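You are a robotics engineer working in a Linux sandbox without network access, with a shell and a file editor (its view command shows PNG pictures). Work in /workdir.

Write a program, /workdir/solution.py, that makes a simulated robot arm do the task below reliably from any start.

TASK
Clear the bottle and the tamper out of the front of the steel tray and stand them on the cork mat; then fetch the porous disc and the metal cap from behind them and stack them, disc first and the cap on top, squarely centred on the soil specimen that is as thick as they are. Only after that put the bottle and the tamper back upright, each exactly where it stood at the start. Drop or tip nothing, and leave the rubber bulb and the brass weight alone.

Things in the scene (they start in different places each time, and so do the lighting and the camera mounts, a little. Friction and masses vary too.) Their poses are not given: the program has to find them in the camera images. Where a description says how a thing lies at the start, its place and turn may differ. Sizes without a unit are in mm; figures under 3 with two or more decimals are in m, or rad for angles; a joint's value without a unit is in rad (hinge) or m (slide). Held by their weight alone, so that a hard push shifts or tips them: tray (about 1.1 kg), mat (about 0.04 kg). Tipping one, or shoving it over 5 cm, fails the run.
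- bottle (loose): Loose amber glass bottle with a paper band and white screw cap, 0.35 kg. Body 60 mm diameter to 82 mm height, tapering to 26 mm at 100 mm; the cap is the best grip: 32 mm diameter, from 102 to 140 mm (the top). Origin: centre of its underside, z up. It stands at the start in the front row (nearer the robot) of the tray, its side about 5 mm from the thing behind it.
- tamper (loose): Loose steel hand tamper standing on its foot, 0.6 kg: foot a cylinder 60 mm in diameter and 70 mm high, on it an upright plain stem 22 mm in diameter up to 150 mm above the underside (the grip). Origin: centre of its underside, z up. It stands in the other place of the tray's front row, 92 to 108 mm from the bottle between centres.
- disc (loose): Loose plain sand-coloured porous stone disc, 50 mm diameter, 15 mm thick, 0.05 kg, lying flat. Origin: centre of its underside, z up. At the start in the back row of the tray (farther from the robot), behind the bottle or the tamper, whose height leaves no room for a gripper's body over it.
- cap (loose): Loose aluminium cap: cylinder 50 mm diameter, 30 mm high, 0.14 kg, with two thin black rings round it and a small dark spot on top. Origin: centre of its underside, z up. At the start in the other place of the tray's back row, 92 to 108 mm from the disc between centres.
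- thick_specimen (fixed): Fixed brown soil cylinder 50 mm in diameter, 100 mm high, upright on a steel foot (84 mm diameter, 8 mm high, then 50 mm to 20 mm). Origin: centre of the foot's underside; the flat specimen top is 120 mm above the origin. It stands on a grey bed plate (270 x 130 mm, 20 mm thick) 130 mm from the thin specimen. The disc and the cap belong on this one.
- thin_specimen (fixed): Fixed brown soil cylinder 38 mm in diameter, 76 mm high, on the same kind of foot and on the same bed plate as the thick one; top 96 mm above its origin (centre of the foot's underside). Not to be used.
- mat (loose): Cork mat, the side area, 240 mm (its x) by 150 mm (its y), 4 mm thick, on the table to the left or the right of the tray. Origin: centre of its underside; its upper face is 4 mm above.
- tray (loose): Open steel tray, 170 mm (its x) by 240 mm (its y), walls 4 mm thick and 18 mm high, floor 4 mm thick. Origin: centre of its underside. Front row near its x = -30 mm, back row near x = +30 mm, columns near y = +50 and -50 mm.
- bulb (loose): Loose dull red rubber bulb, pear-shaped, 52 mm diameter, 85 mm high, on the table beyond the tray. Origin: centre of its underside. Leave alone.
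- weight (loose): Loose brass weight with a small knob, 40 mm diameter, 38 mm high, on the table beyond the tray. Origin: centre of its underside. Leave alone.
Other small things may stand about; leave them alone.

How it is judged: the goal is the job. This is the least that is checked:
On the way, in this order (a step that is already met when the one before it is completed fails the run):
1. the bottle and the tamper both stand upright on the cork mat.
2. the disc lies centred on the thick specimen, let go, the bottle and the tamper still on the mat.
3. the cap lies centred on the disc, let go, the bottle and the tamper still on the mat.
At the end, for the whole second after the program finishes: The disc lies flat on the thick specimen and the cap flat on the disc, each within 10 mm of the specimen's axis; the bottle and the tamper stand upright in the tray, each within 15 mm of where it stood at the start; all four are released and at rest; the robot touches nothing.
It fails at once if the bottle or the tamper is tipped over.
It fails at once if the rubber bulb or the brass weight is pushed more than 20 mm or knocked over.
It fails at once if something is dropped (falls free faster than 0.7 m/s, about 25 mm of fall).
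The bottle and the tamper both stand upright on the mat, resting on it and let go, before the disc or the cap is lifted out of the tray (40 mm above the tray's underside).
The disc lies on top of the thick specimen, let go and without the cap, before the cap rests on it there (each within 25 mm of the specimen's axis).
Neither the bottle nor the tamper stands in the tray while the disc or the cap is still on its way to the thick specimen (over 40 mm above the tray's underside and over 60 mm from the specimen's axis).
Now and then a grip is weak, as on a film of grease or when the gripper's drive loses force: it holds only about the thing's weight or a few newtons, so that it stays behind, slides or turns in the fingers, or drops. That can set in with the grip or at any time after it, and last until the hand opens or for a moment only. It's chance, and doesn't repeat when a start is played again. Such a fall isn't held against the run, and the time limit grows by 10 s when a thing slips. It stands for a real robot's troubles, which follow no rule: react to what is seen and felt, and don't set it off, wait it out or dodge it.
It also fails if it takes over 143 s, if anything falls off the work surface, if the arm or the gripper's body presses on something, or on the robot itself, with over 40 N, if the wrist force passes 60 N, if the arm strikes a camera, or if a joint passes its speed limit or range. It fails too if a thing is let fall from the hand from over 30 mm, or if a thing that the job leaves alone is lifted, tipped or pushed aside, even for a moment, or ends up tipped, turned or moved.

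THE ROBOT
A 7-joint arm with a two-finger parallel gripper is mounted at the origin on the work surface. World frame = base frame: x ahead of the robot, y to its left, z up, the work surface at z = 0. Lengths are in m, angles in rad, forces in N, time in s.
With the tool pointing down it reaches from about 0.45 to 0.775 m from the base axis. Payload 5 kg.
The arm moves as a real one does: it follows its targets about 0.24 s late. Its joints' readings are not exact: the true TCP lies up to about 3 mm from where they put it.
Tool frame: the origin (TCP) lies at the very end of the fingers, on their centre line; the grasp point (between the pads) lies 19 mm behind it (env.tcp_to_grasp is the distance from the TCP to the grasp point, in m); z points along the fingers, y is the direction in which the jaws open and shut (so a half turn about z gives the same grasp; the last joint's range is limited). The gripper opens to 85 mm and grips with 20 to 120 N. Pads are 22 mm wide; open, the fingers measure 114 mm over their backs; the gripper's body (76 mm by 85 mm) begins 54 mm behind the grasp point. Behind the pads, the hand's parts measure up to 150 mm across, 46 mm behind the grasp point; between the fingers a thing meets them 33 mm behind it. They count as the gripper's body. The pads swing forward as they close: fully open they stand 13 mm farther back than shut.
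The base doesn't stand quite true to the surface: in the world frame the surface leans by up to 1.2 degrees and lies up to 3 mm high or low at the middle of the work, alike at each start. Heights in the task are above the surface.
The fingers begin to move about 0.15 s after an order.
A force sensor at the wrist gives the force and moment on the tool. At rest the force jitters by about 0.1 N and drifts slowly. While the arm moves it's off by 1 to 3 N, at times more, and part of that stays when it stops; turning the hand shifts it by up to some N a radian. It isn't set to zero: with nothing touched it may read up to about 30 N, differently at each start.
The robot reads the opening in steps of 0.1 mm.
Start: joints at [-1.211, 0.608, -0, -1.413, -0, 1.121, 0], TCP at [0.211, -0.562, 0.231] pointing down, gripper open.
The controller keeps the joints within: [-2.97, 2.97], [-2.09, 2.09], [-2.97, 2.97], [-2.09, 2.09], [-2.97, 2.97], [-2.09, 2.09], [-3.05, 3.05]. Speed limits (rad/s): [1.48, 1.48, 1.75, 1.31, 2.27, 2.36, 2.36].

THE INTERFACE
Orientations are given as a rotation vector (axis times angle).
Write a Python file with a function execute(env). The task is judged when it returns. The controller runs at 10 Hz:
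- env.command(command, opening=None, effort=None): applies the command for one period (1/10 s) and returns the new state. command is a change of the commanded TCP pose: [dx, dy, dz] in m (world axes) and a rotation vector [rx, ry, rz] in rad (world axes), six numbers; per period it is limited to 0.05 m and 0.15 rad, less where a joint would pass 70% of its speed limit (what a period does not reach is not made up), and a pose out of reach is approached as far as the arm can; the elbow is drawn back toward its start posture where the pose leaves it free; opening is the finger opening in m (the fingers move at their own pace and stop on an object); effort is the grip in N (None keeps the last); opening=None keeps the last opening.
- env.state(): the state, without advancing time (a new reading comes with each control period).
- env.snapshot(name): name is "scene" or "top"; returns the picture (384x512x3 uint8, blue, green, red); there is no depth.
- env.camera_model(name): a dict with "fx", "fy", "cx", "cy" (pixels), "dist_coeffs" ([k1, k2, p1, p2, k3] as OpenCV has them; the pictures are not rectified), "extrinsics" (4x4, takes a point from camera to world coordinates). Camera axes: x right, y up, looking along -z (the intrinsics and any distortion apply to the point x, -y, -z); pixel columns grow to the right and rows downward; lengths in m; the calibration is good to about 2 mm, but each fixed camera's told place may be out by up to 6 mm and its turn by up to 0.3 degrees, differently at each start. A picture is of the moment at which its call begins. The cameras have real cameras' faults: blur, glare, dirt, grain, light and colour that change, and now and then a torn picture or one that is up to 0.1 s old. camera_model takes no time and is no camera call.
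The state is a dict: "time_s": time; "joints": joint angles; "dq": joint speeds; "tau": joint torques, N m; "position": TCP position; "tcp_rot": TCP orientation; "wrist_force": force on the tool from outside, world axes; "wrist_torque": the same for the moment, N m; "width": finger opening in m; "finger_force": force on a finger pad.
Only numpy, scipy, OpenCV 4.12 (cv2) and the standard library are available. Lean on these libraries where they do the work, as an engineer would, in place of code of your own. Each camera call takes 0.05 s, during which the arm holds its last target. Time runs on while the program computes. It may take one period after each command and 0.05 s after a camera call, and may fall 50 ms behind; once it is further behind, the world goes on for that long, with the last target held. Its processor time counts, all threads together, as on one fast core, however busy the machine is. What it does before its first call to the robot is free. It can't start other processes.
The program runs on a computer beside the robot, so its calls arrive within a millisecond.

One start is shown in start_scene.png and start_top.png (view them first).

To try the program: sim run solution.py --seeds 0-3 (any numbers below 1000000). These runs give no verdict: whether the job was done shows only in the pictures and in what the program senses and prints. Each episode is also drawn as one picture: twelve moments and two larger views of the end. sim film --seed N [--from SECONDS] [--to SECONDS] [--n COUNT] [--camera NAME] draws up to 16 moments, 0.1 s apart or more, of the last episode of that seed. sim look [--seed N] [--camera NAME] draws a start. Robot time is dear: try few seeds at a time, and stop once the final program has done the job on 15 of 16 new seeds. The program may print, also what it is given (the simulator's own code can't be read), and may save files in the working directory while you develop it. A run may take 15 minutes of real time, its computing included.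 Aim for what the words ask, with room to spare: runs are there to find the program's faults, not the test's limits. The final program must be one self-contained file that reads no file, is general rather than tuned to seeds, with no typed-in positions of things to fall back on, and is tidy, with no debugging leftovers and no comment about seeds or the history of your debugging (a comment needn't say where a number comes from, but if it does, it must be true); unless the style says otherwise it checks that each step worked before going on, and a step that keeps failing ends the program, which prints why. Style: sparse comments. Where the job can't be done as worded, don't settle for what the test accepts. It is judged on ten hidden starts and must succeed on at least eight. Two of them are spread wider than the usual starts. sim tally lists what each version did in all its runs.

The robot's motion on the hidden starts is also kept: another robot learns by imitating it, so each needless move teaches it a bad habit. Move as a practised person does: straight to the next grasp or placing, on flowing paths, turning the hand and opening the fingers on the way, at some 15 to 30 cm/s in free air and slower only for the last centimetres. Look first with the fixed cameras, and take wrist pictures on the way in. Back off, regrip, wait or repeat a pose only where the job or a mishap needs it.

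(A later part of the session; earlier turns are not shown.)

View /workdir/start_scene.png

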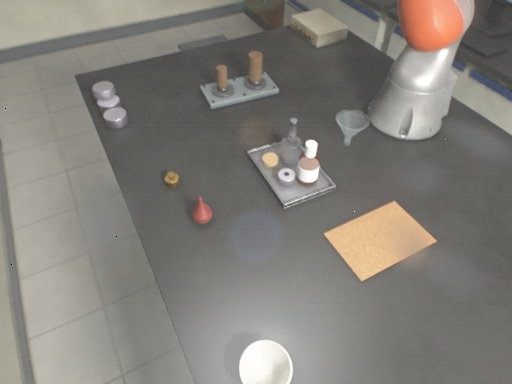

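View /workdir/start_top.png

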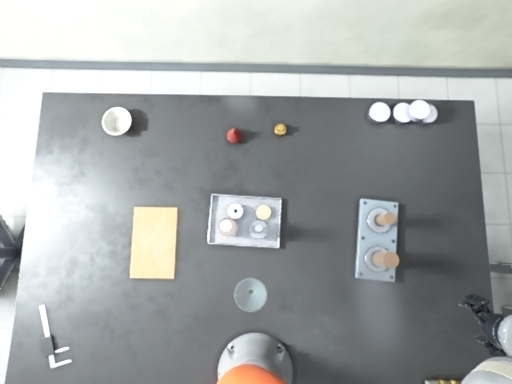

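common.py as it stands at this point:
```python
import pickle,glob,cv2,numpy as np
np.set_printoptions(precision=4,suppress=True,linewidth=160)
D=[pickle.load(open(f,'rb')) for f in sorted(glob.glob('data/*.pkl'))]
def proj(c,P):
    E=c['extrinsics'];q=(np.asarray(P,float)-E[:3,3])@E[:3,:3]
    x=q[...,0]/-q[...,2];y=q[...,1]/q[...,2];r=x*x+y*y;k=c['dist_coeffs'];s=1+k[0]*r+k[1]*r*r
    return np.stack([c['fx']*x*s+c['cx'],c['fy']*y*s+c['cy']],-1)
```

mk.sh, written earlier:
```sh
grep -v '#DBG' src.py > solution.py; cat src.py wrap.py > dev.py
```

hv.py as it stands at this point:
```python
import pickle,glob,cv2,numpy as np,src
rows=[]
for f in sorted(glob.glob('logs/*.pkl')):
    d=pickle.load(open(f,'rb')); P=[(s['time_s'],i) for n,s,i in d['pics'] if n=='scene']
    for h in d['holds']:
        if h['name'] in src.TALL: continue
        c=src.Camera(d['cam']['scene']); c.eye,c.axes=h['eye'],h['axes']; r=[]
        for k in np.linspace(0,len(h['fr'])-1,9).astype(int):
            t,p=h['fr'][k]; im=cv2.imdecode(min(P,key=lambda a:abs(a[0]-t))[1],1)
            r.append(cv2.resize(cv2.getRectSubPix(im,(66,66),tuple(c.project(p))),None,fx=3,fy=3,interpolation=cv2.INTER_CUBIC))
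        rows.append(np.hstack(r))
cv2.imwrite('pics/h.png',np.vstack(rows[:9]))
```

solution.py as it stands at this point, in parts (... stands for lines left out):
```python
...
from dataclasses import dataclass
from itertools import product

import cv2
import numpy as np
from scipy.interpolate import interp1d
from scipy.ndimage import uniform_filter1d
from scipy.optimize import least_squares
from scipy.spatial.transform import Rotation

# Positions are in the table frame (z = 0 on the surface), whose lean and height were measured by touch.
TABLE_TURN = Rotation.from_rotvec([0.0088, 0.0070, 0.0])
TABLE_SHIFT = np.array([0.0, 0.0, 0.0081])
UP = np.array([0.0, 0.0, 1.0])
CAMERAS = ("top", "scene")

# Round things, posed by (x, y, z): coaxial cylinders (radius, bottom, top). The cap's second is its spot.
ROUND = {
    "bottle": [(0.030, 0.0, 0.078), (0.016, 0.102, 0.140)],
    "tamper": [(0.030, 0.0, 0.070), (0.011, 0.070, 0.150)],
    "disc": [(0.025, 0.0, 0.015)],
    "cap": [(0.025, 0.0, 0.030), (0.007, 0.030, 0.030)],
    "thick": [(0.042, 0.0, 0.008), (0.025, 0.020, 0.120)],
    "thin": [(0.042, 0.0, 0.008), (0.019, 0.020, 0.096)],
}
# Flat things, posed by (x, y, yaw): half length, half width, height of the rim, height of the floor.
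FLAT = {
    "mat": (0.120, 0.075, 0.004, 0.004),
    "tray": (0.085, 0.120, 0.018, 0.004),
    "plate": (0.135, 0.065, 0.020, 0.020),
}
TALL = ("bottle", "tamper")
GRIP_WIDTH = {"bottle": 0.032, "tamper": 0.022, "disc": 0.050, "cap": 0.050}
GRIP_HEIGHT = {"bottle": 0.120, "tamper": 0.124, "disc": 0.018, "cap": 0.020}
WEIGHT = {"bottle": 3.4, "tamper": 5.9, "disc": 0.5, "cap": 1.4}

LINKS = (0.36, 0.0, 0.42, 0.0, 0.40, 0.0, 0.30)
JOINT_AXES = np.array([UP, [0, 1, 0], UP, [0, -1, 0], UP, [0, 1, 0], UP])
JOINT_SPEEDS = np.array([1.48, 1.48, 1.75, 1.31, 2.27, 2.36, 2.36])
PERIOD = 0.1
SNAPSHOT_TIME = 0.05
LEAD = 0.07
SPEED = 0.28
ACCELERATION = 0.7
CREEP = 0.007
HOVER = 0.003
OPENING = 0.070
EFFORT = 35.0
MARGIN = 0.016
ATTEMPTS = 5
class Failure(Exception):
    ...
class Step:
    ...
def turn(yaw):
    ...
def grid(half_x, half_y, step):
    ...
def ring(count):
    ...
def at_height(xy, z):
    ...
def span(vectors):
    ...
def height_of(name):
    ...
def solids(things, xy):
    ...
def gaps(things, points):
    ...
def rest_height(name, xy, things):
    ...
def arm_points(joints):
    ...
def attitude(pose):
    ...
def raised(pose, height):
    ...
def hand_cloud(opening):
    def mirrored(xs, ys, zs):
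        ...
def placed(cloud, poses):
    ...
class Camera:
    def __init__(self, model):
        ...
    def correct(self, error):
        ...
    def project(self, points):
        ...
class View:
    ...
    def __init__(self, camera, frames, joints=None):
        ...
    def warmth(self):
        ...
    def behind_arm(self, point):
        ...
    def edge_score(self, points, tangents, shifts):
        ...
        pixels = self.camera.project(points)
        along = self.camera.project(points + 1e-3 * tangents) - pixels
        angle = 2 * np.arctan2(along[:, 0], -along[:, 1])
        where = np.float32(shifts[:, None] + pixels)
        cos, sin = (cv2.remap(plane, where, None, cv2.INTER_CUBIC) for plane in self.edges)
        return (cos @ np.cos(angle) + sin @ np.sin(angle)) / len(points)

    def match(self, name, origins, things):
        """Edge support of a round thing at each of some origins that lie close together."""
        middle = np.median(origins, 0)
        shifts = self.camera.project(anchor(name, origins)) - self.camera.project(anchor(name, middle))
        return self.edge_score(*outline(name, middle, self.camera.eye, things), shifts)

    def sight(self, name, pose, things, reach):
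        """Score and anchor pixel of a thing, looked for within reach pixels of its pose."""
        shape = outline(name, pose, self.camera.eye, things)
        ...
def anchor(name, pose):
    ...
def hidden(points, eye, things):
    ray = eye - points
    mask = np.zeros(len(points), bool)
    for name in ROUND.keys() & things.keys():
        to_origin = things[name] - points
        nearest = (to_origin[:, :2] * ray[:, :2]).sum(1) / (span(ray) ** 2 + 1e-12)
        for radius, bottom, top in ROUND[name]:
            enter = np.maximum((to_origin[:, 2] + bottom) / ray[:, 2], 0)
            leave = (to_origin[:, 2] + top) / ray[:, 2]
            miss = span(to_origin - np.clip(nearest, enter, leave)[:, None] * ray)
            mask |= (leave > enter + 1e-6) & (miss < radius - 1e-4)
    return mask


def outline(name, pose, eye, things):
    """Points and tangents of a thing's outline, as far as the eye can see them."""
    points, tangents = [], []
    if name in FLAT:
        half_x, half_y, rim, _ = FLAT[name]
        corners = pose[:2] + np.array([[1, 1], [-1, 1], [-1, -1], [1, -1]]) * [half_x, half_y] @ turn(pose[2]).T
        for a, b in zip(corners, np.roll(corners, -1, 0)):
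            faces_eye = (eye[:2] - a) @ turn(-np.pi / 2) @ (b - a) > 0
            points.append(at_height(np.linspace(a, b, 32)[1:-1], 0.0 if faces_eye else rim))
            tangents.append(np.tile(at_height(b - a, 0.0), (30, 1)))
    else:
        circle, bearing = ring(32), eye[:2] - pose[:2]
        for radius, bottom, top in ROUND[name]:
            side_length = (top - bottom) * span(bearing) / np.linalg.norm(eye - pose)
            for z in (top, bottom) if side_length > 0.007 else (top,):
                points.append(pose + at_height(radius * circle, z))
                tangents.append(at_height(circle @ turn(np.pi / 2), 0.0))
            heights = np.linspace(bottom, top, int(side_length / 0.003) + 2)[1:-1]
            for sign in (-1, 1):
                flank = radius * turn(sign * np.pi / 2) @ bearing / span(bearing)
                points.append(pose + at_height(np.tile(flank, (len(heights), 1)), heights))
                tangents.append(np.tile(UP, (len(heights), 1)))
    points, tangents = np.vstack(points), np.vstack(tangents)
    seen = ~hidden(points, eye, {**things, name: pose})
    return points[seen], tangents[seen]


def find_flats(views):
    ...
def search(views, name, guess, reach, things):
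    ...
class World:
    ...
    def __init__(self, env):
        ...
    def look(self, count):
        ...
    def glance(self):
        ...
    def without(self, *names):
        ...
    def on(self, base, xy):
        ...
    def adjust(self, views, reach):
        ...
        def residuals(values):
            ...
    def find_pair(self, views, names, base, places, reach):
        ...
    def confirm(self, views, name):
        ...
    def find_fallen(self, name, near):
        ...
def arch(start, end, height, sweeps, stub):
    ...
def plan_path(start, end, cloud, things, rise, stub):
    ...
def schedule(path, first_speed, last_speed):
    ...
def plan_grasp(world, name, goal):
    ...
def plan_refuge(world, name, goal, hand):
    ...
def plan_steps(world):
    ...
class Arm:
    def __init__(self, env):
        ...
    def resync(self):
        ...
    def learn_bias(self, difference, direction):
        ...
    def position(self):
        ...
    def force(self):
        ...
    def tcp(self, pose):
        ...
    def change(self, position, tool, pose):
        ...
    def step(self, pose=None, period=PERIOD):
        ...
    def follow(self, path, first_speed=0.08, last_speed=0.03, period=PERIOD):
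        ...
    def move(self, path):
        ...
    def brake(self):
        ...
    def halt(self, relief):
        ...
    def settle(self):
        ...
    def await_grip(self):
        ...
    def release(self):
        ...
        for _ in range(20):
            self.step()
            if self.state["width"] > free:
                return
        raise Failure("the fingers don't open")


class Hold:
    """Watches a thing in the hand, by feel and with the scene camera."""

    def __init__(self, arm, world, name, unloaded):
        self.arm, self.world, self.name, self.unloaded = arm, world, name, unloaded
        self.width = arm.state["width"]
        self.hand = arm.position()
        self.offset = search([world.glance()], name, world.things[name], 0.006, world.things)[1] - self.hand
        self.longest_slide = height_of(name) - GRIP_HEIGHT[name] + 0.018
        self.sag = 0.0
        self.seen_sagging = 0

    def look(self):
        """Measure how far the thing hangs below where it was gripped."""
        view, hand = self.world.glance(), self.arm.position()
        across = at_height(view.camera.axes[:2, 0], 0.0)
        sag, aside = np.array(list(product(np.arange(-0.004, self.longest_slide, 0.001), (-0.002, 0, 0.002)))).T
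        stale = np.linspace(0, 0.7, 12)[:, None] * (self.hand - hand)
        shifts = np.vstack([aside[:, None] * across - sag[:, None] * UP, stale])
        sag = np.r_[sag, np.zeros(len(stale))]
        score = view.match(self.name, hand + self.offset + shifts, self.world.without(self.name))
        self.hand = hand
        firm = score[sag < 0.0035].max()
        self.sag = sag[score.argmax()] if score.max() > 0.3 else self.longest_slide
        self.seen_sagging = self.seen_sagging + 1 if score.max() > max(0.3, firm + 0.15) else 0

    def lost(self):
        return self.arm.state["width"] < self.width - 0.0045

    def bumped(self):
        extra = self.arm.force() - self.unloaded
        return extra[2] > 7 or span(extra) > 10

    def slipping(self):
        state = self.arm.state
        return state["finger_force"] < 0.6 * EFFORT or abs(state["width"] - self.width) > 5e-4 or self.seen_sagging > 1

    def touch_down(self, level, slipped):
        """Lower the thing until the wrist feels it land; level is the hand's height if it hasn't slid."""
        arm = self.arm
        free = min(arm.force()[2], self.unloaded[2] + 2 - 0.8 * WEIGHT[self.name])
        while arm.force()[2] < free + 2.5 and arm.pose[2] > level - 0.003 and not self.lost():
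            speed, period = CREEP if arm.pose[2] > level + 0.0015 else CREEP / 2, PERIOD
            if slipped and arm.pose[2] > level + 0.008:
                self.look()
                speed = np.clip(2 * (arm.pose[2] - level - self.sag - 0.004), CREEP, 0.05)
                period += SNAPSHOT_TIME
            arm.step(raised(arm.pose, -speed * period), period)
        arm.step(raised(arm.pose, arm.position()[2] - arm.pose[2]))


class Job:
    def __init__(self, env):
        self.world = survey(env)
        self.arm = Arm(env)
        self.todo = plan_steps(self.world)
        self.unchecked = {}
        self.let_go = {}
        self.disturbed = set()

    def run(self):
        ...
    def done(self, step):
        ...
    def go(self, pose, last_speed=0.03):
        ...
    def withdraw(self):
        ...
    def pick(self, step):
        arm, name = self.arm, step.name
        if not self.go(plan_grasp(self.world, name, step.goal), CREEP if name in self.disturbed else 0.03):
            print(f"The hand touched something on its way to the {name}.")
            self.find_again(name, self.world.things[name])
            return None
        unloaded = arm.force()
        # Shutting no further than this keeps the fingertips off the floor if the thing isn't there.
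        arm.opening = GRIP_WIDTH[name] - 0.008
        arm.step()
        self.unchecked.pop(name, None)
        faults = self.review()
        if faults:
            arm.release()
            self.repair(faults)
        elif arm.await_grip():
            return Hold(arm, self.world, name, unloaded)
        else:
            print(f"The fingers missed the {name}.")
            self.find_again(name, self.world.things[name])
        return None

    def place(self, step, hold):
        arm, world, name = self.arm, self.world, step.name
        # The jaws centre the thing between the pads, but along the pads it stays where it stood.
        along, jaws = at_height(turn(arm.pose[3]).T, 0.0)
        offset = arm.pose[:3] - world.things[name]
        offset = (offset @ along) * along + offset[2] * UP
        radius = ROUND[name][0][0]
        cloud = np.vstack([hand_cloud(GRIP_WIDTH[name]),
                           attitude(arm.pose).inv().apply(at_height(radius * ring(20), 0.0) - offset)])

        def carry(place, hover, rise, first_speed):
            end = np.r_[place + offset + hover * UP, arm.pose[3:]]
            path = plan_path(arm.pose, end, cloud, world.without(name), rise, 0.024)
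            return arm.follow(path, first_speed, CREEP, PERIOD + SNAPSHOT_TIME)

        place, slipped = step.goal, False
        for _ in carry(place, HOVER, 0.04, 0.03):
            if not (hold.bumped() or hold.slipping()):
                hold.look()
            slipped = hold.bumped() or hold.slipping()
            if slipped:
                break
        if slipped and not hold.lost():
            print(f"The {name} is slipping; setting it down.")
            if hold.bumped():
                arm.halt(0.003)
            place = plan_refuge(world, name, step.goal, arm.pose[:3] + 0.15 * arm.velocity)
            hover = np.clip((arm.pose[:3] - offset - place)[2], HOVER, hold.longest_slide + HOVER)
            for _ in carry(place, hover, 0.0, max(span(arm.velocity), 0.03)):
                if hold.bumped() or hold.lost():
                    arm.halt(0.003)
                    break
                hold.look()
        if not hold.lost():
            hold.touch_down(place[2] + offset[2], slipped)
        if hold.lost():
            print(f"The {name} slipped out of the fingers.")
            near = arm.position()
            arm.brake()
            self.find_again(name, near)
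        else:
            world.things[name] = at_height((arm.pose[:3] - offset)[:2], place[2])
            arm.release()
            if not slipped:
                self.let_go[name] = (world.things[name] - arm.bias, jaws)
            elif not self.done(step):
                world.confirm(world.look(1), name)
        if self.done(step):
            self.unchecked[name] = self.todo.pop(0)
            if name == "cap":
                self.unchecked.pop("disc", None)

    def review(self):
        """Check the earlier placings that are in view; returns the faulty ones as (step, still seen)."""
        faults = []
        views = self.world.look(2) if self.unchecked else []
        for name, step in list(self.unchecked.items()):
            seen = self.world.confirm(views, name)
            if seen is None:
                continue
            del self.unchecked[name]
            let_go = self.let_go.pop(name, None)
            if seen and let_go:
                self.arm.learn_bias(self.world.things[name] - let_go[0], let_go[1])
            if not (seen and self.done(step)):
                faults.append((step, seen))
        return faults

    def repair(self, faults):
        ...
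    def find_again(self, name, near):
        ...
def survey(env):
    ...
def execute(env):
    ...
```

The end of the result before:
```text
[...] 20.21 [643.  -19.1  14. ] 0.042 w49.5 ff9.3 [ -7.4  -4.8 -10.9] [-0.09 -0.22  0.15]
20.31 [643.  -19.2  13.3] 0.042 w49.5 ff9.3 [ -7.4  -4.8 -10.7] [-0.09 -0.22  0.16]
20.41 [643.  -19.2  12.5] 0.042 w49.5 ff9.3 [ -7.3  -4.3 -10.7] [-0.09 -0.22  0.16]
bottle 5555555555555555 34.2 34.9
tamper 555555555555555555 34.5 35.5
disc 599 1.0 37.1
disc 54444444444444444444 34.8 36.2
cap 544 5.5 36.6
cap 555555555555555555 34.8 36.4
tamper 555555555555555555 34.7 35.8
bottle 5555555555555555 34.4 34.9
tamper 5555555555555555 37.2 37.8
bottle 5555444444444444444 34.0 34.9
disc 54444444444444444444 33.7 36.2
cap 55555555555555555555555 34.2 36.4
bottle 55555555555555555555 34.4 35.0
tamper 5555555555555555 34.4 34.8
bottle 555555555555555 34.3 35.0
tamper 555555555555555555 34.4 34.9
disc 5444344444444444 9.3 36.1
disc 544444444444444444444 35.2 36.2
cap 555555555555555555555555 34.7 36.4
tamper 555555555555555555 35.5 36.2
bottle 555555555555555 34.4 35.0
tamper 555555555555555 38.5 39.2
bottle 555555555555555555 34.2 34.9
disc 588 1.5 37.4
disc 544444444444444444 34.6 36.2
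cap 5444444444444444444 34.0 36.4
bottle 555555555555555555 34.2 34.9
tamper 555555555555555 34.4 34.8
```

```bash
cd /workdir; cat > rings.py <<'E'
from common import *
import src as S
class Env:
    def __init__(s,d): s.d=d; s.i={'top':0,'scene':0}
    def camera_model(s,n): return s.d['cam'][n]
    def state(s): return s.d['state']
    def snapshot(s,n): s.i[n]+=1; return s.d['img'][n][(s.i[n]-1)%5]
if __name__=='__main__':
  W=[S.World(Env(d)) for d in D]
  for n,r,zs in(('bottle',.03,np.arange(-6,104,3)),('cap',.025,np.arange(-6,38,2))):
    print(n,zs)
    for sg in(1,-1):
        o=[]
        for w in W:
            v=w.first_views[1];p=w.things[n];c=S.ring(48);b=v.camera.eye[:2]-p[:2];c=c[sg*c@b/np.hypot(*b)>.5]
            o.append([v.edge_score(p+S.at_height(r*c,z/1e3),S.at_height(c@S.turn(np.pi/2),0.),np.zeros((1,2)))[0] for z in zs])
        print('     ',(np.mean(o,0)*100).astype(int))
E
python3 rings.py
```

```text
bottle [ -6  -3   0   3   6   9  12  15  18  21  24  27  30  33  36  39  42  45  48  51  54  57  60  63  66  69  72  75  78  81  84  87  90  93  96  99 102]
      [ 45  56  61  50  20   3  43 113 149 132  83  37  13   4   0  -2  -5  -7  -7  -5   0   3  16  51  94 107  79  40  18  11   3  -6 -14 -23 -30 -33 -29]
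      [-13  -6   0   5  11  17  20  20  15   7  -2  -9 -13 -14 -13 -11  -7  -3   1   6  16  37  60  65  42   2 -29 -40 -38 -32 -29 -28 -29 -30 -32 -33 -35]
cap [-6 -4 -2  0  2  4  6  8 10 12 14 16 18 20 22 24 26 28 30 32 34 36]
      [ 49  66  84  95  95  77  47  21  16  25  35  45  65  93 118 128 117  89  58  37  25  20]
      [-13  -9 -11 -20 -31 -36 -29 -11   7  22  29  29  24  24  34  56  82 100 101  85  59  34]
```

```bash
cd /workdir; python3 - <<'E'
s=open('src.py').read()
def rep(a,b):
    global s
    assert a in s,a
    s=s.replace(a,b)
rep(" The cap's second is its spot.","")
rep('[(0.030, 0.0, 0.078), (0.016, 0.102, 0.140)]','[(0.030, 0.0, 0.086), (0.016, 0.086, 0.140)]')
rep('[(0.025, 0.0, 0.030), (0.007, 0.030, 0.030)]','[(0.025, 0.0, 0.030)]')
rep("# Flat things,",'''# The cylinders that show in pictures: the bottle's paper band and the cap's spot do, the glass shoulder doesn't.
OUTLINES = {
    **ROUND,
    "bottle": [(0.030, 0.0, 0.018), (0.030, 0.018, 0.066), (0.016, 0.102, 0.140)],
    "cap": [(0.025, 0.001, 0.028), (0.007, 0.030, 0.030)],
}
# Flat things,''')
rep("for radius, bottom, top in ROUND[name]","for radius, bottom, top in OUTLINES[name]")
rep('''    def match(self, name, origins, things):
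        """Edge support of a round thing at each of some origins that lie close together."""
        middle = np.median(origins, 0)
''','''    def match(self, name, origins, things, covered=None):
        """Edge support of a round thing at origins close together, skipping what a cloud of points covers."""
        middle = np.median(origins, 0)
        points, tangents = outline(name, middle, self.camera.eye, things)
        if covered is not None:
            free = Delaunay(self.camera.project(covered)).find_simplex(self.camera.project(points)) < 0
            points, tangents = points[free], tangents[free]
''')
rep("return self.edge_score(*outline(name, middle, self.camera.eye, things), shifts)","return self.edge_score(points, tangents, shifts)")
rep("from scipy.spatial.transform","from scipy.spatial import Delaunay\nfrom scipy.spatial.transform")
a=s.index("        self.offset = search([world.glance()]"); b=s.index("    def lost(self)")
s=s[:a]+'''        self.first_view = world.glance()
        origins = world.things[name] + at_height(grid(0.006, 0.006, 0.001), 0.0).reshape(-1, 3)
        score = self.first_view.match(name, origins, world.things, self.near_finger(self.hand))
        self.offset = origins[score.argmax()] - self.hand
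        self.longest_slide = height_of(name) - GRIP_HEIGHT[name] + 0.015
        self.sag = 0.0
        self.seen_sagging = 0

    def near_finger(self, hand):
        pose, cloud = np.r_[hand, self.arm.pose[3:]], hand_cloud(self.width)
        side = attitude(pose).inv().apply(self.first_view.camera.eye - hand)[1]
        return placed(cloud[cloud[:, 1] * side > 0], pose)

    def look(self):
        """Measure how far the thing hangs below where it was gripped."""
        view, hand, others = self.world.glance(), self.arm.position(), self.world.without(self.name)
        firm_origin = hand + self.offset
        room = np.clip(firm_origin[2], 0.004, self.longest_slide)
        sag, aside = np.array(list(product(np.arange(-0.004, room, 0.001), (-0.002, 0, 0.002)))).T
        shifts = aside[:, None] * view.camera.axes[:, 0] - sag[:, None] * UP
        stale = np.linspace(0, 0.7, 12)[:, None] * (self.hand - hand)
        origins, sag = firm_origin + np.vstack([shifts, stale]), np.r_[sag, np.zeros(len(stale))]
        question = (self.name, origins, others, self.near_finger(hand))
        score = view.match(*question)
        if span(firm_origin - self.world.things[self.name]) > 0.08:
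            score -= np.maximum(self.first_view.match(*question) - 0.1, 0)
        firm = score[sag < 0.0035].max()
        DBG.append("%.0f:%.0f/%.0f" % (sag[score.argmax()] * 1e3, score.max() * 100, firm * 100))  #DBG
        self.hand = hand
        self.sag = sag[score.argmax()] if score.max() > 0.3 else self.longest_slide
        self.seen_sagging = self.seen_sagging + 1 if score.max() > max(0.3, firm + 0.12) else 0

'''+s[b:]
rep('state["finger_force"] < 0.6 * EFFORT or abs(state["width"] - self.width) > 5e-4','state["finger_force"] < 0.8 * EFFORT or abs(state["width"] - self.width) > 3e-4')
open('src.py','w').write(s)
E
cat > hs.py <<'E'
import pickle,glob,cv2,numpy as np,src as S,types,sys,collections
R=collections.defaultdict(list)
for f in sorted(glob.glob('logs/*.pkl')):
    d=pickle.load(open(f,'rb')); P=[(s['time_s'],i) for n,s,i in d['pics'] if n=='scene']
    for h in d['holds']:
        if len(h['fr'])<12: continue
        c=S.Camera(d['cam']['scene']); c.eye,c.axes=h['eye'],h['axes']
        V=[S.View(c,[cv2.imdecode(min(P,key=lambda a:abs(a[0]-t))[1],1)]) for t,p in h['fr']]
        for sag in(0,.005,.007,.010,.018):
            if sag>.012 and h['name']=='disc': continue
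            k=0
            w=S.World.__new__(S.World); w.things=h['things']; w.glance=lambda:V[k]
            a=types.SimpleNamespace(pose=h['pose'],state={'width':S.GRIP_WIDTH[h['name']]},position=lambda:h['fr'][k][1]+[0,0,sag*(k>5)])
            H=S.Hold(a,w,h['name'],None); hit=0; S.DBG.clear()
            for k in range(1,len(V)-(2 if sag else 0)): H.look(); hit|=H.seen_sagging>1
            R[h['name'],sag].append(int(hit))
            if sag==0 and (hit or len(sys.argv)>1): print(f,h['name'],*S.DBG)
for k in sorted(R): print(k,sum(R[k]),'/',len(R[k]))
E
python3 hs.py v
```

```text
logs/02502.pkl bottle 0:73/73 0:73/73 0:84/84 0:91/91 0:98/98 3:99/99 0:92/92 3:74/74 1:79/79 0:92/92 0:92/92 0:97/97 0:92/92 0:98/98 0:98/98
logs/02502.pkl tamper 0:66/66 0:64/64 0:57/57 1:59/59 0:57/57 2:57/57 1:60/60 0:65/65 0:66/66 3:56/56 1:68/68 1:70/70 1:77/77 0:69/69 0:71/71 0:71/71 0:76/76
logs/02502.pkl disc 2:48/48 0:49/49 11:39/37 3:33/33 11:15/6 2:28/28 6:25/19 4:31/30 4:25/22 5:36/31 5:28/26 4:31/30 4:36/35 0:58/58 2:28/28 3:28/28 4:29/27 1:14/14 2:12/12
logs/02502.pkl cap 0:82/82 0:66/66 -1:43/43 0:59/59 1:109/109 2:123/123 2:107/107 2:103/103 2:84/84 2:95/95 2:90/90 2:94/94 3:110/110 3:119/119 3:117/117 3:126/126 3:125/125
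logs/02502.pkl tamper 0:72/72 1:72/72 0:68/68 1:71/71 1:69/69 -1:73/73 0:65/65 0:57/57 2:61/61 1:52/52 0:56/56 1:64/64 2:57/57 1:69/69 0:72/72 1:68/68 1:79/79
logs/02502.pkl bottle 0:96/96 0:99/99 1:97/97 0:96/96 0:90/90 1:75/75 3:74/74 3:88/88 2:94/94 1:91/91 1:94/94 1:89/89 1:84/84 0:77/77 1:75/75
logs/14502.pkl tamper -4:39/39 -2:37/37 0:42/42 0:73/73 0:59/59 3:56/56 0:69/69 3:53/53 2:62/62 2:58/58 1:66/66 1:64/64 1:69/69 1:73/73 1:75/75
logs/14502.pkl bottle 0:114/114 0:114/114 0:119/119 0:115/115 0:114/114 1:105/105 1:113/113 1:111/111 2:103/103 2:100/100 1:108/108 1:111/111 1:111/111 1:111/111 1:111/111 1:112/112 0:111/111 0:112/112
logs/14502.pkl disc 0:81/81 0:91/91 1:89/89 1:75/75 0:61/61 -1:67/67 3:66/66 1:64/64 -1:74/74 -1:109/109 -1:135/135 -1:130/130 -1:130/130 -2:130/130 -1:120/120 -1:120/120 -1:116/116 0:125/125 -2:116/116
logs/14502.pkl cap 1:60/60 3:73/73 0:71/71 24:65/58 0:97/97 4:67/67 1:37/37 2:56/56 0:25/25 0:64/64 -1:97/97 2:79/79 -1:82/82 -1:76/76 -1:79/79 -1:83/83 -2:81/81 -1:75/75 -2:82/82 -1:65/65 -2:67/67 -2:67/67
logs/14502.pkl bottle 0:112/112 0:112/112 1:114/114 0:114/114 0:112/112 1:113/113 1:107/107 0:90/90 1:99/99 1:106/106 1:112/112 0:108/108 0:103/103 1:109/109 1:112/112 1:117/117 1:117/117 0:119/119 0:117/117
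logs/14502.pkl tamper 0:70/70 1:70/70 2:65/65 0:57/57 0:65/65 0:61/61 0:63/63 0:62/62 0:61/61 -1:58/58 -1:70/70 0:51/51 0:39/39 0:29/29 -4:26/26
logs/50512.pkl bottle 0:121/121 0:121/121 1:124/124 2:126/126 3:118/118 0:109/109 3:94/94 2:90/90 2:100/100 2:102/102 1:97/97 0:105/105 0:102/102 0:100/100
logs/50512.pkl tamper 0:72/72 0:68/68 -1:67/67 0:67/67 1:62/62 1:65/65 0:66/66 0:58/58 0:67/67 3:83/83 -2:77/77 1:75/75 0:80/80 0:74/74 1:75/75 2:78/78 1:80/80
logs/50512.pkl disc 1:84/84 0:91/91 0:88/88 0:79/79 2:78/78 1:79/79 2:77/77 1:79/79 1:80/80 0:85/85 1:84/84 1:84/84 1:92/92 1:89/89 0:90/90
logs/50512.pkl disc 0:88/88 -2:89/89 -1:85/85 0:79/79 1:79/79 1:78/78 0:73/73 0:74/74 -2:75/75 -4:112/112 -3:128/128 -3:128/128 -4:125/125 -3:121/121 -4:124/124 -4:120/120 -4:118/118 0:118/118 -4:122/122 -4:120/120
logs/50512.pkl cap -1:53/53 8:54/48 -4:60/60 2:67/67 4:82/81 1:43/43 4:38/37 3:45/45 3:50/50 1:67/67 0:74/74 -1:82/82 -1:95/95 0:107/107 -1:121/121 0:130/130 1:123/123 1:127/127 1:136/136 1:145/145 0:148/148 1:138/138 1:141/141
logs/50512.pkl tamper 0:85/85 0:86/86 0:77/77 -1:85/85 -2:81/81 -2:74/74 -1:72/72 -1:65/65 -2:60/60 -3:56/56 -2:66/66 -3:59/59 -2:54/54 -3:63/63 -2:62/62 0:62/62 -1:66/66
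logs/50512.pkl bottle 0:103/103 0:104/104 0:105/105 0:109/109 1:104/104 0:94/94 1:84/84 1:98/98 0:112/112 1:120/120 1:125/125 0:126/126 0:125/125 1:123/123
logs/98719.pkl tamper 0:70/70 0:69/69 0:69/69 -1:78/78 0:61/61 -2:55/55 -2:62/62 -1:66/66 -1:78/78 -2:88/88 -1:98/98 -2:99/99 0:101/101 0:102/102
logs/98719.pkl bottle 0:116/116 0:115/115 0:115/115 1:116/116 1:111/111 1:108/108 1:111/111 2:104/104 2:103/103 3:97/97 2:87/87 2:84/84 1:89/89 1:90/90 1:98/98 1:97/97 1:97/97
logs/98719.pkl disc 2:66/66 0:77/77 1:65/65 3:58/58 0:62/62 3:66/66 3:49/49 2:42/42 2:84/84 2:88/88 0:96/96 2:77/77 1:76/76 1:85/85 1:77/77 1:83/83 1:85/85
logs/98719.pkl cap 0:58/58 -2:64/64 -2:64/64 0:110/110 2:141/141 3:128/128 1:51/51 1:128/128 11:91/84 0:29/29 -1:48/48 -4:42/42 -3:51/51 24:65/63 0:65/65 0:41/41 24:49/49 24:74/62
logs/98719.pkl bottle 0:93/93 0:97/97 0:95/95 1:90/90 0:82/82 1:102/102 3:95/95 0:108/108 0:106/106 1:109/109 1:113/113 1:113/113 1:115/115 0:117/117 0:116/116 0:118/118 0:118/118
logs/98719.pkl tamper 0:109/109 0:103/103 0:99/99 1:91/91 0:86/86 1:72/72 1:62/62 0:49/49 1:66/66 1:67/67 1:73/73 0:72/72 1:70/70 2:66/66
('bottle', 0) 0 / 8
('bottle', 0.005) 4 / 8
('bottle', 0.007) 8 / 8
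('bottle', 0.01) 8 / 8
('bottle', 0.018) 8 / 8
('cap', 0) 0 / 4
('cap', 0.005) 2 / 4
('cap', 0.007) 4 / 4
('cap', 0.01) 4 / 4
('cap', 0.018) 4 / 4
('disc', 0) 0 / 5
('disc', 0.005) 1 / 5
('disc', 0.007) 4 / 5
('disc', 0.01) 4 / 5
('tamper', 0) 0 / 8
('tamper', 0.005) 0 / 8
('tamper', 0.007) 4 / 8
('tamper', 0.01) 6 / 8
('tamper', 0.018) 8 / 8
```

```bash
cd /workdir; python3 - <<'E'
s=open('src.py').read()
def rep(a,b):
    global s
    assert a in s,a
    s=s.replace(a,b)
rep('"tamper": 0.124','"tamper": 0.125')
a=s.index("class Hold:"); b=s.index("    def near_finger")
s=s[:a]+'''class Hold:
    """Carries a gripped thing, watching it by feel and with the scene camera."""

    def __init__(self, arm, world, name, unloaded):
        self.arm, self.world, self.name, self.unloaded = arm, world, name, unloaded
        self.width = arm.state["width"]
        # The jaws centre the thing between the pads, but along the pads it stays where it stood.
        along, self.jaws = at_height(turn(arm.pose[3]).T, 0.0)
        to_hand = arm.pose[:3] - world.things[name]
        self.to_hand = (to_hand @ along) * along + to_hand[2] * UP
        foot = at_height(ROUND[name][0][0] * ring(20), 0.0) - self.to_hand
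        self.cloud = np.vstack([hand_cloud(self.width), attitude(arm.pose).inv().apply(foot)])

        self.first_view, self.hand = world.glance(), arm.position()
        origins = world.things[name] + at_height(grid(0.006, 0.006, 0.001), 0.0).reshape(-1, 3)
        score = self.first_view.match(name, origins, world.things, self.near_finger(self.hand))
        self.seen_offset = origins[score.argmax()] - self.hand
        self.longest_slide = height_of(name) - GRIP_HEIGHT[name] + 0.015
        self.sags = [0.0]
        self.seen_sagging = 0
        self.in_sight = False

'''+s[b:]
rep("hand + self.offset","hand + self.seen_offset")
rep("        self.sag = sag[score.argmax()] if score.max() > 0.3 else self.longest_slide\n","        self.sags.append(sag[score.argmax()])\n        self.in_sight = score.max() > 0.3\n")
rep("if score.max() > max(0.3, firm + 0.12) else 0","if self.in_sight and score.max() > firm + 0.12 else 0")
a=s.index("    def touch_down"); b=s.index("class Job")
s=s[:a]+'''    def travel(self, place, hover, rise, first_speed):
        arm = self.arm
        end = np.r_[place + self.to_hand + hover * UP, arm.pose[3:]]
        path = plan_path(arm.pose, end, self.cloud, self.world.without(self.name), rise, 0.026)
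        return arm.follow(path, first_speed, CREEP, PERIOD + SNAPSHOT_TIME)

    def origin(self):
        return self.arm.pose[:3] - self.to_hand

    def carry(self, goal):
        """Bring the thing to just above its goal; False at the first sign of trouble."""
        for _ in self.travel(goal, HOVER, 0.048 if self.name in TALL else 0.035, 0.03):
            if self.bumped() or self.slipping():
                return False
            left = self.origin() - goal
            if span(left) < 0.001 and 0.55 * left[2] < np.median(self.sags[-7:]):
                break
            self.look()
            if self.slipping():
                return False
        return True

    def seek_refuge(self, goal):
        """Bring a slipping thing over the nearest safe place, and return that place."""
        arm = self.arm
        if self.bumped():
            arm.halt(0.003)
        place = plan_refuge(self.world, self.name, goal, self.origin() + 0.15 * arm.velocity)
        way = place - self.origin()
        hover = self.longest_slide + HOVER
        if span(way) < 0.02:
            hover = np.clip(-way[2], 0.001, hover)
        for _ in self.travel(place, hover, 0.0, max(arm.velocity[:2] @ way[:2] / (span(way) + 1e-6), 0.03)):
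            if self.lost():
                break
            if self.bumped() and span(place - self.origin()) < 0.003:
                arm.halt(0.001)
                break
            self.look()
        return place

    def touch_down(self, place, slipped):
        """Lower the thing until the wrist feels it land, or until it must have."""
        arm = self.arm
        free = min(arm.force()[2], self.unloaded[2] + 2 - 0.8 * WEIGHT[self.name])
        while arm.force()[2] < free + 2.5 and not self.lost():
            height = self.origin()[2] - place[2]
            if height < (0.0 if slipped else -0.003):
                break
            speed, period = CREEP if height > 0.0015 else CREEP / 2, PERIOD
            if height > 0.008:
                self.look()
                period += SNAPSHOT_TIME
                if self.in_sight:
                    speed = np.clip(2.5 * (height - max(self.sags[-3:]) - 0.004), CREEP, 0.05)
            arm.step(raised(arm.pose, -speed * period), period)
        print("  down %.1f f %.1f" % ((arm.position() - self.to_hand - place)[2] * 1e3, arm.force()[2] - free))  #DBG
        arm.step(raised(arm.pose, arm.position()[2] - arm.pose[2]))


'''+s[b:]
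a=s.index("    def place(self"); b=s.index("    def review")
s=s[:a]+'''    def place(self, step, hold):
        arm, world, name, place = self.arm, self.world, step.name, step.goal
        slipped = not hold.carry(place)
        if slipped: print("  ", *DBG, "|", arm.state["time_s"], arm.state["width"], round(arm.state["finger_force"]), (arm.force() - hold.unloaded).round(1), arm.pose.round(3))  #DBG
        DBG.clear()  #DBG
        if slipped and not hold.lost():
            print(f"The {name} is slipping; setting it down.")
            place = hold.seek_refuge(place)
        if not hold.lost():
            hold.touch_down(place, slipped)
        if DBG: print("  ", *DBG); DBG.clear()  #DBG
        if hold.lost():
            print(f"The {name} slipped out of the fingers.")
            near = arm.position()
            arm.brake()
            self.find_again(name, near)
            if name == "cap" and span(world.things["cap"] - step.goal) > 0.04:
                self.unchecked["disc"] = self.finished["disc"]
        else:
            world.things[name] = at_height(hold.origin()[:2], place[2])
            arm.release()
            if not slipped:
                self.let_go[name] = (world.things[name] - arm.bias, hold.jaws)
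            elif name in TALL and world.confirm(world.look(1), name) is False:
                self.find_again(name, place)
        if self.done(step):
            self.unchecked[name] = self.finished[name] = self.todo.pop(0)
            if name == "cap":
                self.unchecked.pop("disc", None)

'''+s[b:]
rep("        self.unchecked = {}\n","        self.finished = {}\n        self.unchecked = {}\n")
rep("        self.unchecked.pop(name, None)\n","        self.unchecked.pop(name, None)\n        self.let_go.pop(name, None)\n")
rep("            if not slipped:\n","            if not slipped and name not in self.disturbed:\n")
rep("            elif name in TALL and","            elif slipped and name in TALL and")
rep('''    print("  grasp",''','''    if cost[best] > 0.0005: print("  grasp",''')
import re
s=re.sub(r' *print\("%.1f" % arm.state\["time_s"\], name.*\n','',s)
open('src.py','w').write(s)
E
cat > inj.py <<'E'

# staged mishaps: faked low finger force mid-carry for tall things; disc/cap set down at odd places and "forgotten"
_place=Job.place; _sl=Hold.slipping; used=set()
def sl(s):
    d=span(s.origin()-s.world.things[s.name])
    if s.name in TALL and s.name not in used and d>(.05 if s.name=='bottle' else .13): used.add(s.name); return True
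    return _sl(s)
Hold.slipping=sl
def place(J,step,hold):
    w,n=J.world,step.name
    if n in TALL or n in used: return _place(J,step,hold)
    used.add(n); k=int(abs(w.cameras['top'].told_eye[1])*1e7)%2
    sd=np.sign(w.things['plate'][1]-w.things['tray'][1])
    xy={('disc',0):w.on('tray',[-.02,sd*.106]),('cap',0):w.on('plate',[0,-sd*.10]),('disc',1):w.on('plate',[0,-sd*.077]),('cap',1):w.on('plate',[0,-sd*.05])}[n,k][:2]
    g=at_height(xy,rest_height(n,xy,w.without(n))); print('STAGED',n,k,g.round(3))
    for _ in hold.travel(g,.014,.04,.03): w.glance()
    hold.sags=[.02]*99; hold.look=lambda:w.glance()
    hold.touch_down(g,False)
    J.find_again(n,g+[.03,-.04,0])
Job.place=place
E
sh mk.sh; cat src.py inj.py wrap.py > devi.py; sim run devi.py --seeds 0-1; sim run devi.py --seeds 6-7
```

```text
seed 0: ran (72.37 s, 1.62 s of it while the program computed)
  peaks (forces smoothed over 0.04 s; joint_speed as a share of its limit): {'wrist_N': 27.31, 'joint_speed': 0.45}
  printed:
    log 44978
       0:103/103 0:105/105 0:108/108 1:100/100 | 5.7833 0.030992 35 [ 0.1 -3.9 -2.3] [ 0.45   0.131  0.173 -0.196  0.   ]
    The bottle is slipping; setting it down.
      down 0.3 f 12.9
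       1:88/88 1:81/81 1:92/92 2:99/99 2:94/94 2:96/96 2:95/95 2:95/95 2:98/98 1:105/105 1:106/106 1:107/107 1:106/106
      confirm bottle 1 0.73 [-1.   1.5  0. ]
      down 0.3 f 6.9
      grasp tamper [ 0.421 -0.041  0.004] 0.0 0.0 0.1 0.006
      confirm bottle 2 0.98 [1. 0. 0.]
       -1:55/55 -2:48/48 -3:60/60 -2:42/42 -2:40/40 0:39/39 | 17.1333 0.021112 35 [ 0.5 -0.7 -3.5] [ 0.415  0.118  0.181 -0.196  0.1  ]
    The tamper is slipping; setting it down.
      down 0.4 f 0.1
       -3:50/50 -3:54/54 0:60/60 -2:68/68 -1:74/74 0:72/72 0:71/71 -1:78/78 0:76/76 0:72/72 0:62/62 0:68/68 -2:73/73 -1:70/70
      confirm tamper 1 0.55 [0. 0. 0.]
      down 0.3 f 2.9
      confirm tamper 2 0.9 [-0.5  1.5  0. ]
    STAGED disc 1 [ 0.409 -0.289  0.014]
      down 6.9 f 15.6
      fallen disc (np.float64(0.8659016375534091), array([ 0.40704855, -0.2693371 ,  0.        ]))
      grasp disc [ 0.407 -0.269  0.   ] 0.0 -1.31 0.0 0.005
      down 0.1 f 6.3
      confirm disc 2 0.92 [ 0.  -2.5  0. ]
    STAGED cap 1 [ 0.41  -0.316  0.02 ]
      down 0.4 f 15.7
      fallen cap (np.float64(0.703636777844442), array([ 0.40981443, -0.31777929,  0.02      ]))
      grasp cap [ 0.41  -0.318  0.02 ] 0.0 0.26 0.0 0.012
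      down 0.1 f 6.5
      grasp tamper [0.382 0.335 0.004] 0.0 0.0 0.1 0.006
      confirm cap 2 1.07 [ 0.5 -1.5  0. ]
      down -0.0 f 2.6
      confirm tamper 2 0.52 [ 0.  -0.5  0. ]
      down -0.2 f 14.9
      confirm bottle 1 1.09 [-0.5  0.   0. ]
    Done.
seed 1: stopped at 51.32 s: the force at the wrist passed 60 N (51.32 s, 0.73 s of it while the program computed)
  peaks (forces smoothed over 0.04 s; joint_speed as a share of its limit): {'wrist_N': 60.48, 'joint_speed': 0.47}
  printed:
    log 10400
       0:102/102 0:102/102 0:100/100 0:100/100 | 6.275 0.030992 35 [ 0.2 -3.  -2.3] [0.588 0.188 0.174 0.183 0.   ]
    The bottle is slipping; setting it down.
      down 0.4 f -0.3
       -1:86/86 1:92/92 1:102/102 1:115/115 0:120/120 0:119/119 1:119/119 0:118/118 0:119/119 0:124/124 0:125/125 0:127/127
      confirm bottle 1 0.99 [0.  5.5 0. ]
      down 0.3 f 3.2
      confirm bottle 2 1.0 [-2.   4.5  0. ]
       2:65/65 0:65/65 0:63/63 1:61/61 1:71/71 1:62/62 | 17.475 0.021112 35 [ 0.3 -1.6 -5.5] [0.638 0.185 0.18  0.183 0.   ]
    The tamper is slipping; setting it down.
      down 0.4 f 7.8
       0:73/73 1:58/58 3:64/64 1:77/77 1:76/76 2:81/81 2:82/82 1:82/82 2:82/82 1:74/74 1:78/78 1:77/77 1:81/81
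      confirm tamper 1 0.59 [-1.   1.5  0. ]
      down 0.2 f 5.0
      confirm tamper 2 0.96 [-1.  -3.5  0. ]
    STAGED disc 0 [ 0.642 -0.036  0.014]
      down 3.8 f 12.6
      fallen disc (np.float64(0.9694324094935964), array([ 0.63991678, -0.02952244,  0.01188359]))
      grasp disc [ 0.64  -0.03   0.012] 0.0 -1.57 0.0 0.01
       | 36.0333 0.04992 1 [-0.2 -0.1 -0.4] [ 0.64  -0.03   0.036 -1.388  0.   ]
    The disc is slipping; setting it down.
      down 0.2 f 0.1
       11:81/78
      grasp disc [ 0.64  -0.03   0.012] 0.0 -1.57 0.0 0.01
       | 38.4333 0.049192 16 [-0.1  0.  -1.4] [ 0.64  -0.03   0.036 -1.388  0.   ]
    The disc is slipping; setting it down.
      down 0.2 f -0.1
       7:87/73
      grasp disc [ 0.64  -0.03   0.012] 0.0 -1.57 0.0 0.01
      down 5.7 f 11.3
      confirm disc 1 1.44 [1.5 4.  0. ]
    STAGED cap 0 [ 0.595 -0.153  0.   ]
      down 0.1 f 11.4
    Exception ignored in: <_io.TextIOWrapper mode='rw' encoding='UTF-8'>
    Traceback (most recent call last):
    BrokenPipeError: [Errno 32] Broken pipe
seed 0 drawn, picture: /workdir/pics/film_37_0.png
seed 1 drawn, picture: /workdir/pics/film_37_1.png
2 run
seed 6: stopped at 48.74 s: the force at the wrist passed 60 N (48.74 s, 1.12 s of it while the program computed)
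  peaks (forces smoothed over 0.04 s; joint_speed as a share of its limit): {'wrist_N': 61.05, 'joint_speed': 0.49}
  printed:
    log 17295
       0:27/27 -1:33/33 0:26/26 2:36/36 2:51/51 4:50/50 | 5.5917 0.021008 38 [ 0.5  1.6 -3. ] [ 0.499 -0.318  0.18  -0.052  0.   ]
    The tamper is slipping; setting it down.
      down 0.4 f 6.2
       1:61/61 4:58/57 1:55/55 1:54/54 -1:49/49 0:51/51 -1:51/51 0:49/49 0:48/48 -1:48/48 -1:47/47 -1:44/44 -2:46/46 0:42/42
      confirm tamper 1 0.32 [2.  0.5 0. ]
      fallen tamper (np.float64(0.47500074174140555), array([ 0.48030292, -0.42840641,  0.004     ]))
      fallen tamper (np.float64(0.7386583024287627), array([ 0.48030292, -0.42990641,  0.004     ]))
      confirm tamper 2 0.86 [0.  0.5 0. ]
       0:95/95 1:95/95 1:90/90 2:95/95 | 17.9417 0.030992 35 [-1.   1.8 -3.7] [ 0.541 -0.148  0.173 -0.052  0.   ]
    The bottle is slipping; setting it down.
      down 0.2 f 7.3
       2:95/95 1:103/103 1:105/105 1:102/102 1:104/104 1:105/105 1:104/104 1:105/105 1:98/98 1:92/92 1:93/93 1:93/93
      confirm bottle 1 0.73 [1. 0. 0.]
      down 0.7 f 5.4
      confirm bottle 2 1.16 [ 0. -1.  0.]
    STAGED disc 0 [ 0.544 -0.019  0.014]
      down 4.0 f 15.7
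      fallen disc (np.float64(0.7062496309425854), array([ 0.54356016, -0.04049953,  0.004     ]))
      grasp disc [ 0.544 -0.04   0.004] 0.0 -1.57 0.0 0.006
      down 0.1 f 4.2
      confirm disc 2 1.4 [1. 0. 0.]
    STAGED cap 0 [0.491 0.207 0.   ]
      down 8.5 f 26.0
    Exception ignored in: <_io.TextIOWrapper mode='rw' encoding='UTF-8'>
    Traceback (most recent call last):
    BrokenPipeError: [Errno 32] Broken pipe
seed 7: stopped at 49.47 s: the force at the wrist passed 60 N (49.47 s, 0.8 s of it while the program computed)
  peaks (forces smoothed over 0.04 s; joint_speed as a share of its limit): {'wrist_N': 60.85, 'joint_speed': 0.44}
  printed:
    log 77909
       0:99/99 0:104/104 0:106/106 0:101/101 | 6.1833 0.030992 35 [-0.8 -2.2 -4. ] [ 0.446  0.217  0.174 -0.105  0.   ]
    The bottle is slipping; setting it down.
      down 0.3 f 10.3
       1:85/85 2:86/86 1:87/87 2:85/85 1:89/89 1:89/89 1:89/89 1:94/94 1:92/92 1:100/100 1:99/99 0:100/100
      confirm bottle 1 0.78 [0.  1.5 0. ]
      down 0.4 f 3.8
      grasp tamper [0.428 0.044 0.004] 0.0 0.0 0.0 0.003
      confirm bottle 2 1.01 [0. 0. 0.]
       0:73/73 0:66/66 0:54/54 1:58/58 -1:63/63 -1:59/59 | 17.3833 0.021112 36 [-0.3 -1.  -3.3] [ 0.399  0.2    0.18  -0.105  0.   ]
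    The tamper is slipping; setting it down.
      down 0.4 f 0.1
       -1:63/63 0:64/64 0:67/67 0:76/76 0:78/78 0:78/78 0:76/76 0:78/78 0:77/77 0:74/74 0:72/72 0:75/75 -1:71/71 0:70/70
      confirm tamper 1 0.6 [1.5 2.  0. ]
      down 0.1 f 10.2
      grasp disc [0.484 0.028 0.004] 0.0 -0.79 0.0 0.004
      confirm tamper 2 0.9 [-3.  1.  0.]
    STAGED disc 0 [ 0.431 -0.009  0.014]
      down 0.7 f 6.3
      fallen disc (np.float64(0.8327027574910284), array([0.4301422 , 0.00059574, 0.01145724]))
      grasp disc [0.43  0.001 0.011] 0.0 -1.57 0.0 0.012
       | 36.15 0.049816 2 [ 0.  -0.1 -0.7] [ 4.300e-01  1.000e-03  3.600e-02 -1.676e+00  0.000e+00]
    The disc is slipping; setting it down.
      down 2.6 f 9.6
       5:101/99
      grasp disc [0.43  0.001 0.011] 0.0 -1.57 0.0 0.012
       4:101/100 2:98/98 0:93/93 0:88/88 0:99/99 0:109/109 3:107/107 0:98/98 1:82/82 2:83/83 3:85/85 2:86/86 3:80/80 0:81/81 2:85/85 0:79/79 | 40.75 0.04836 37 [-1.2 -2.9 14.8] [ 0.359 -0.282  0.161 -1.676  0.   ]
    The disc is slipping; setting it down.
      down 6.1 f 4.6
       0:74/74 -1:73/73
      confirm disc 2 1.08 [0.5 2.5 0. ]
    STAGED cap 0 [ 0.415 -0.174  0.   ]
      down 8.3 f 3.8
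    Exception ignored in: <_io.TextIOWrapper mode='rw' encoding='UTF-8'>
    Traceback (most recent call last):
    BrokenPipeError: [Errno 32] Broken pipe
seed 6 drawn, picture: /workdir/pics/film_39_6.png
seed 7 drawn, picture: /workdir/pics/film_39_7.png
2 run
```

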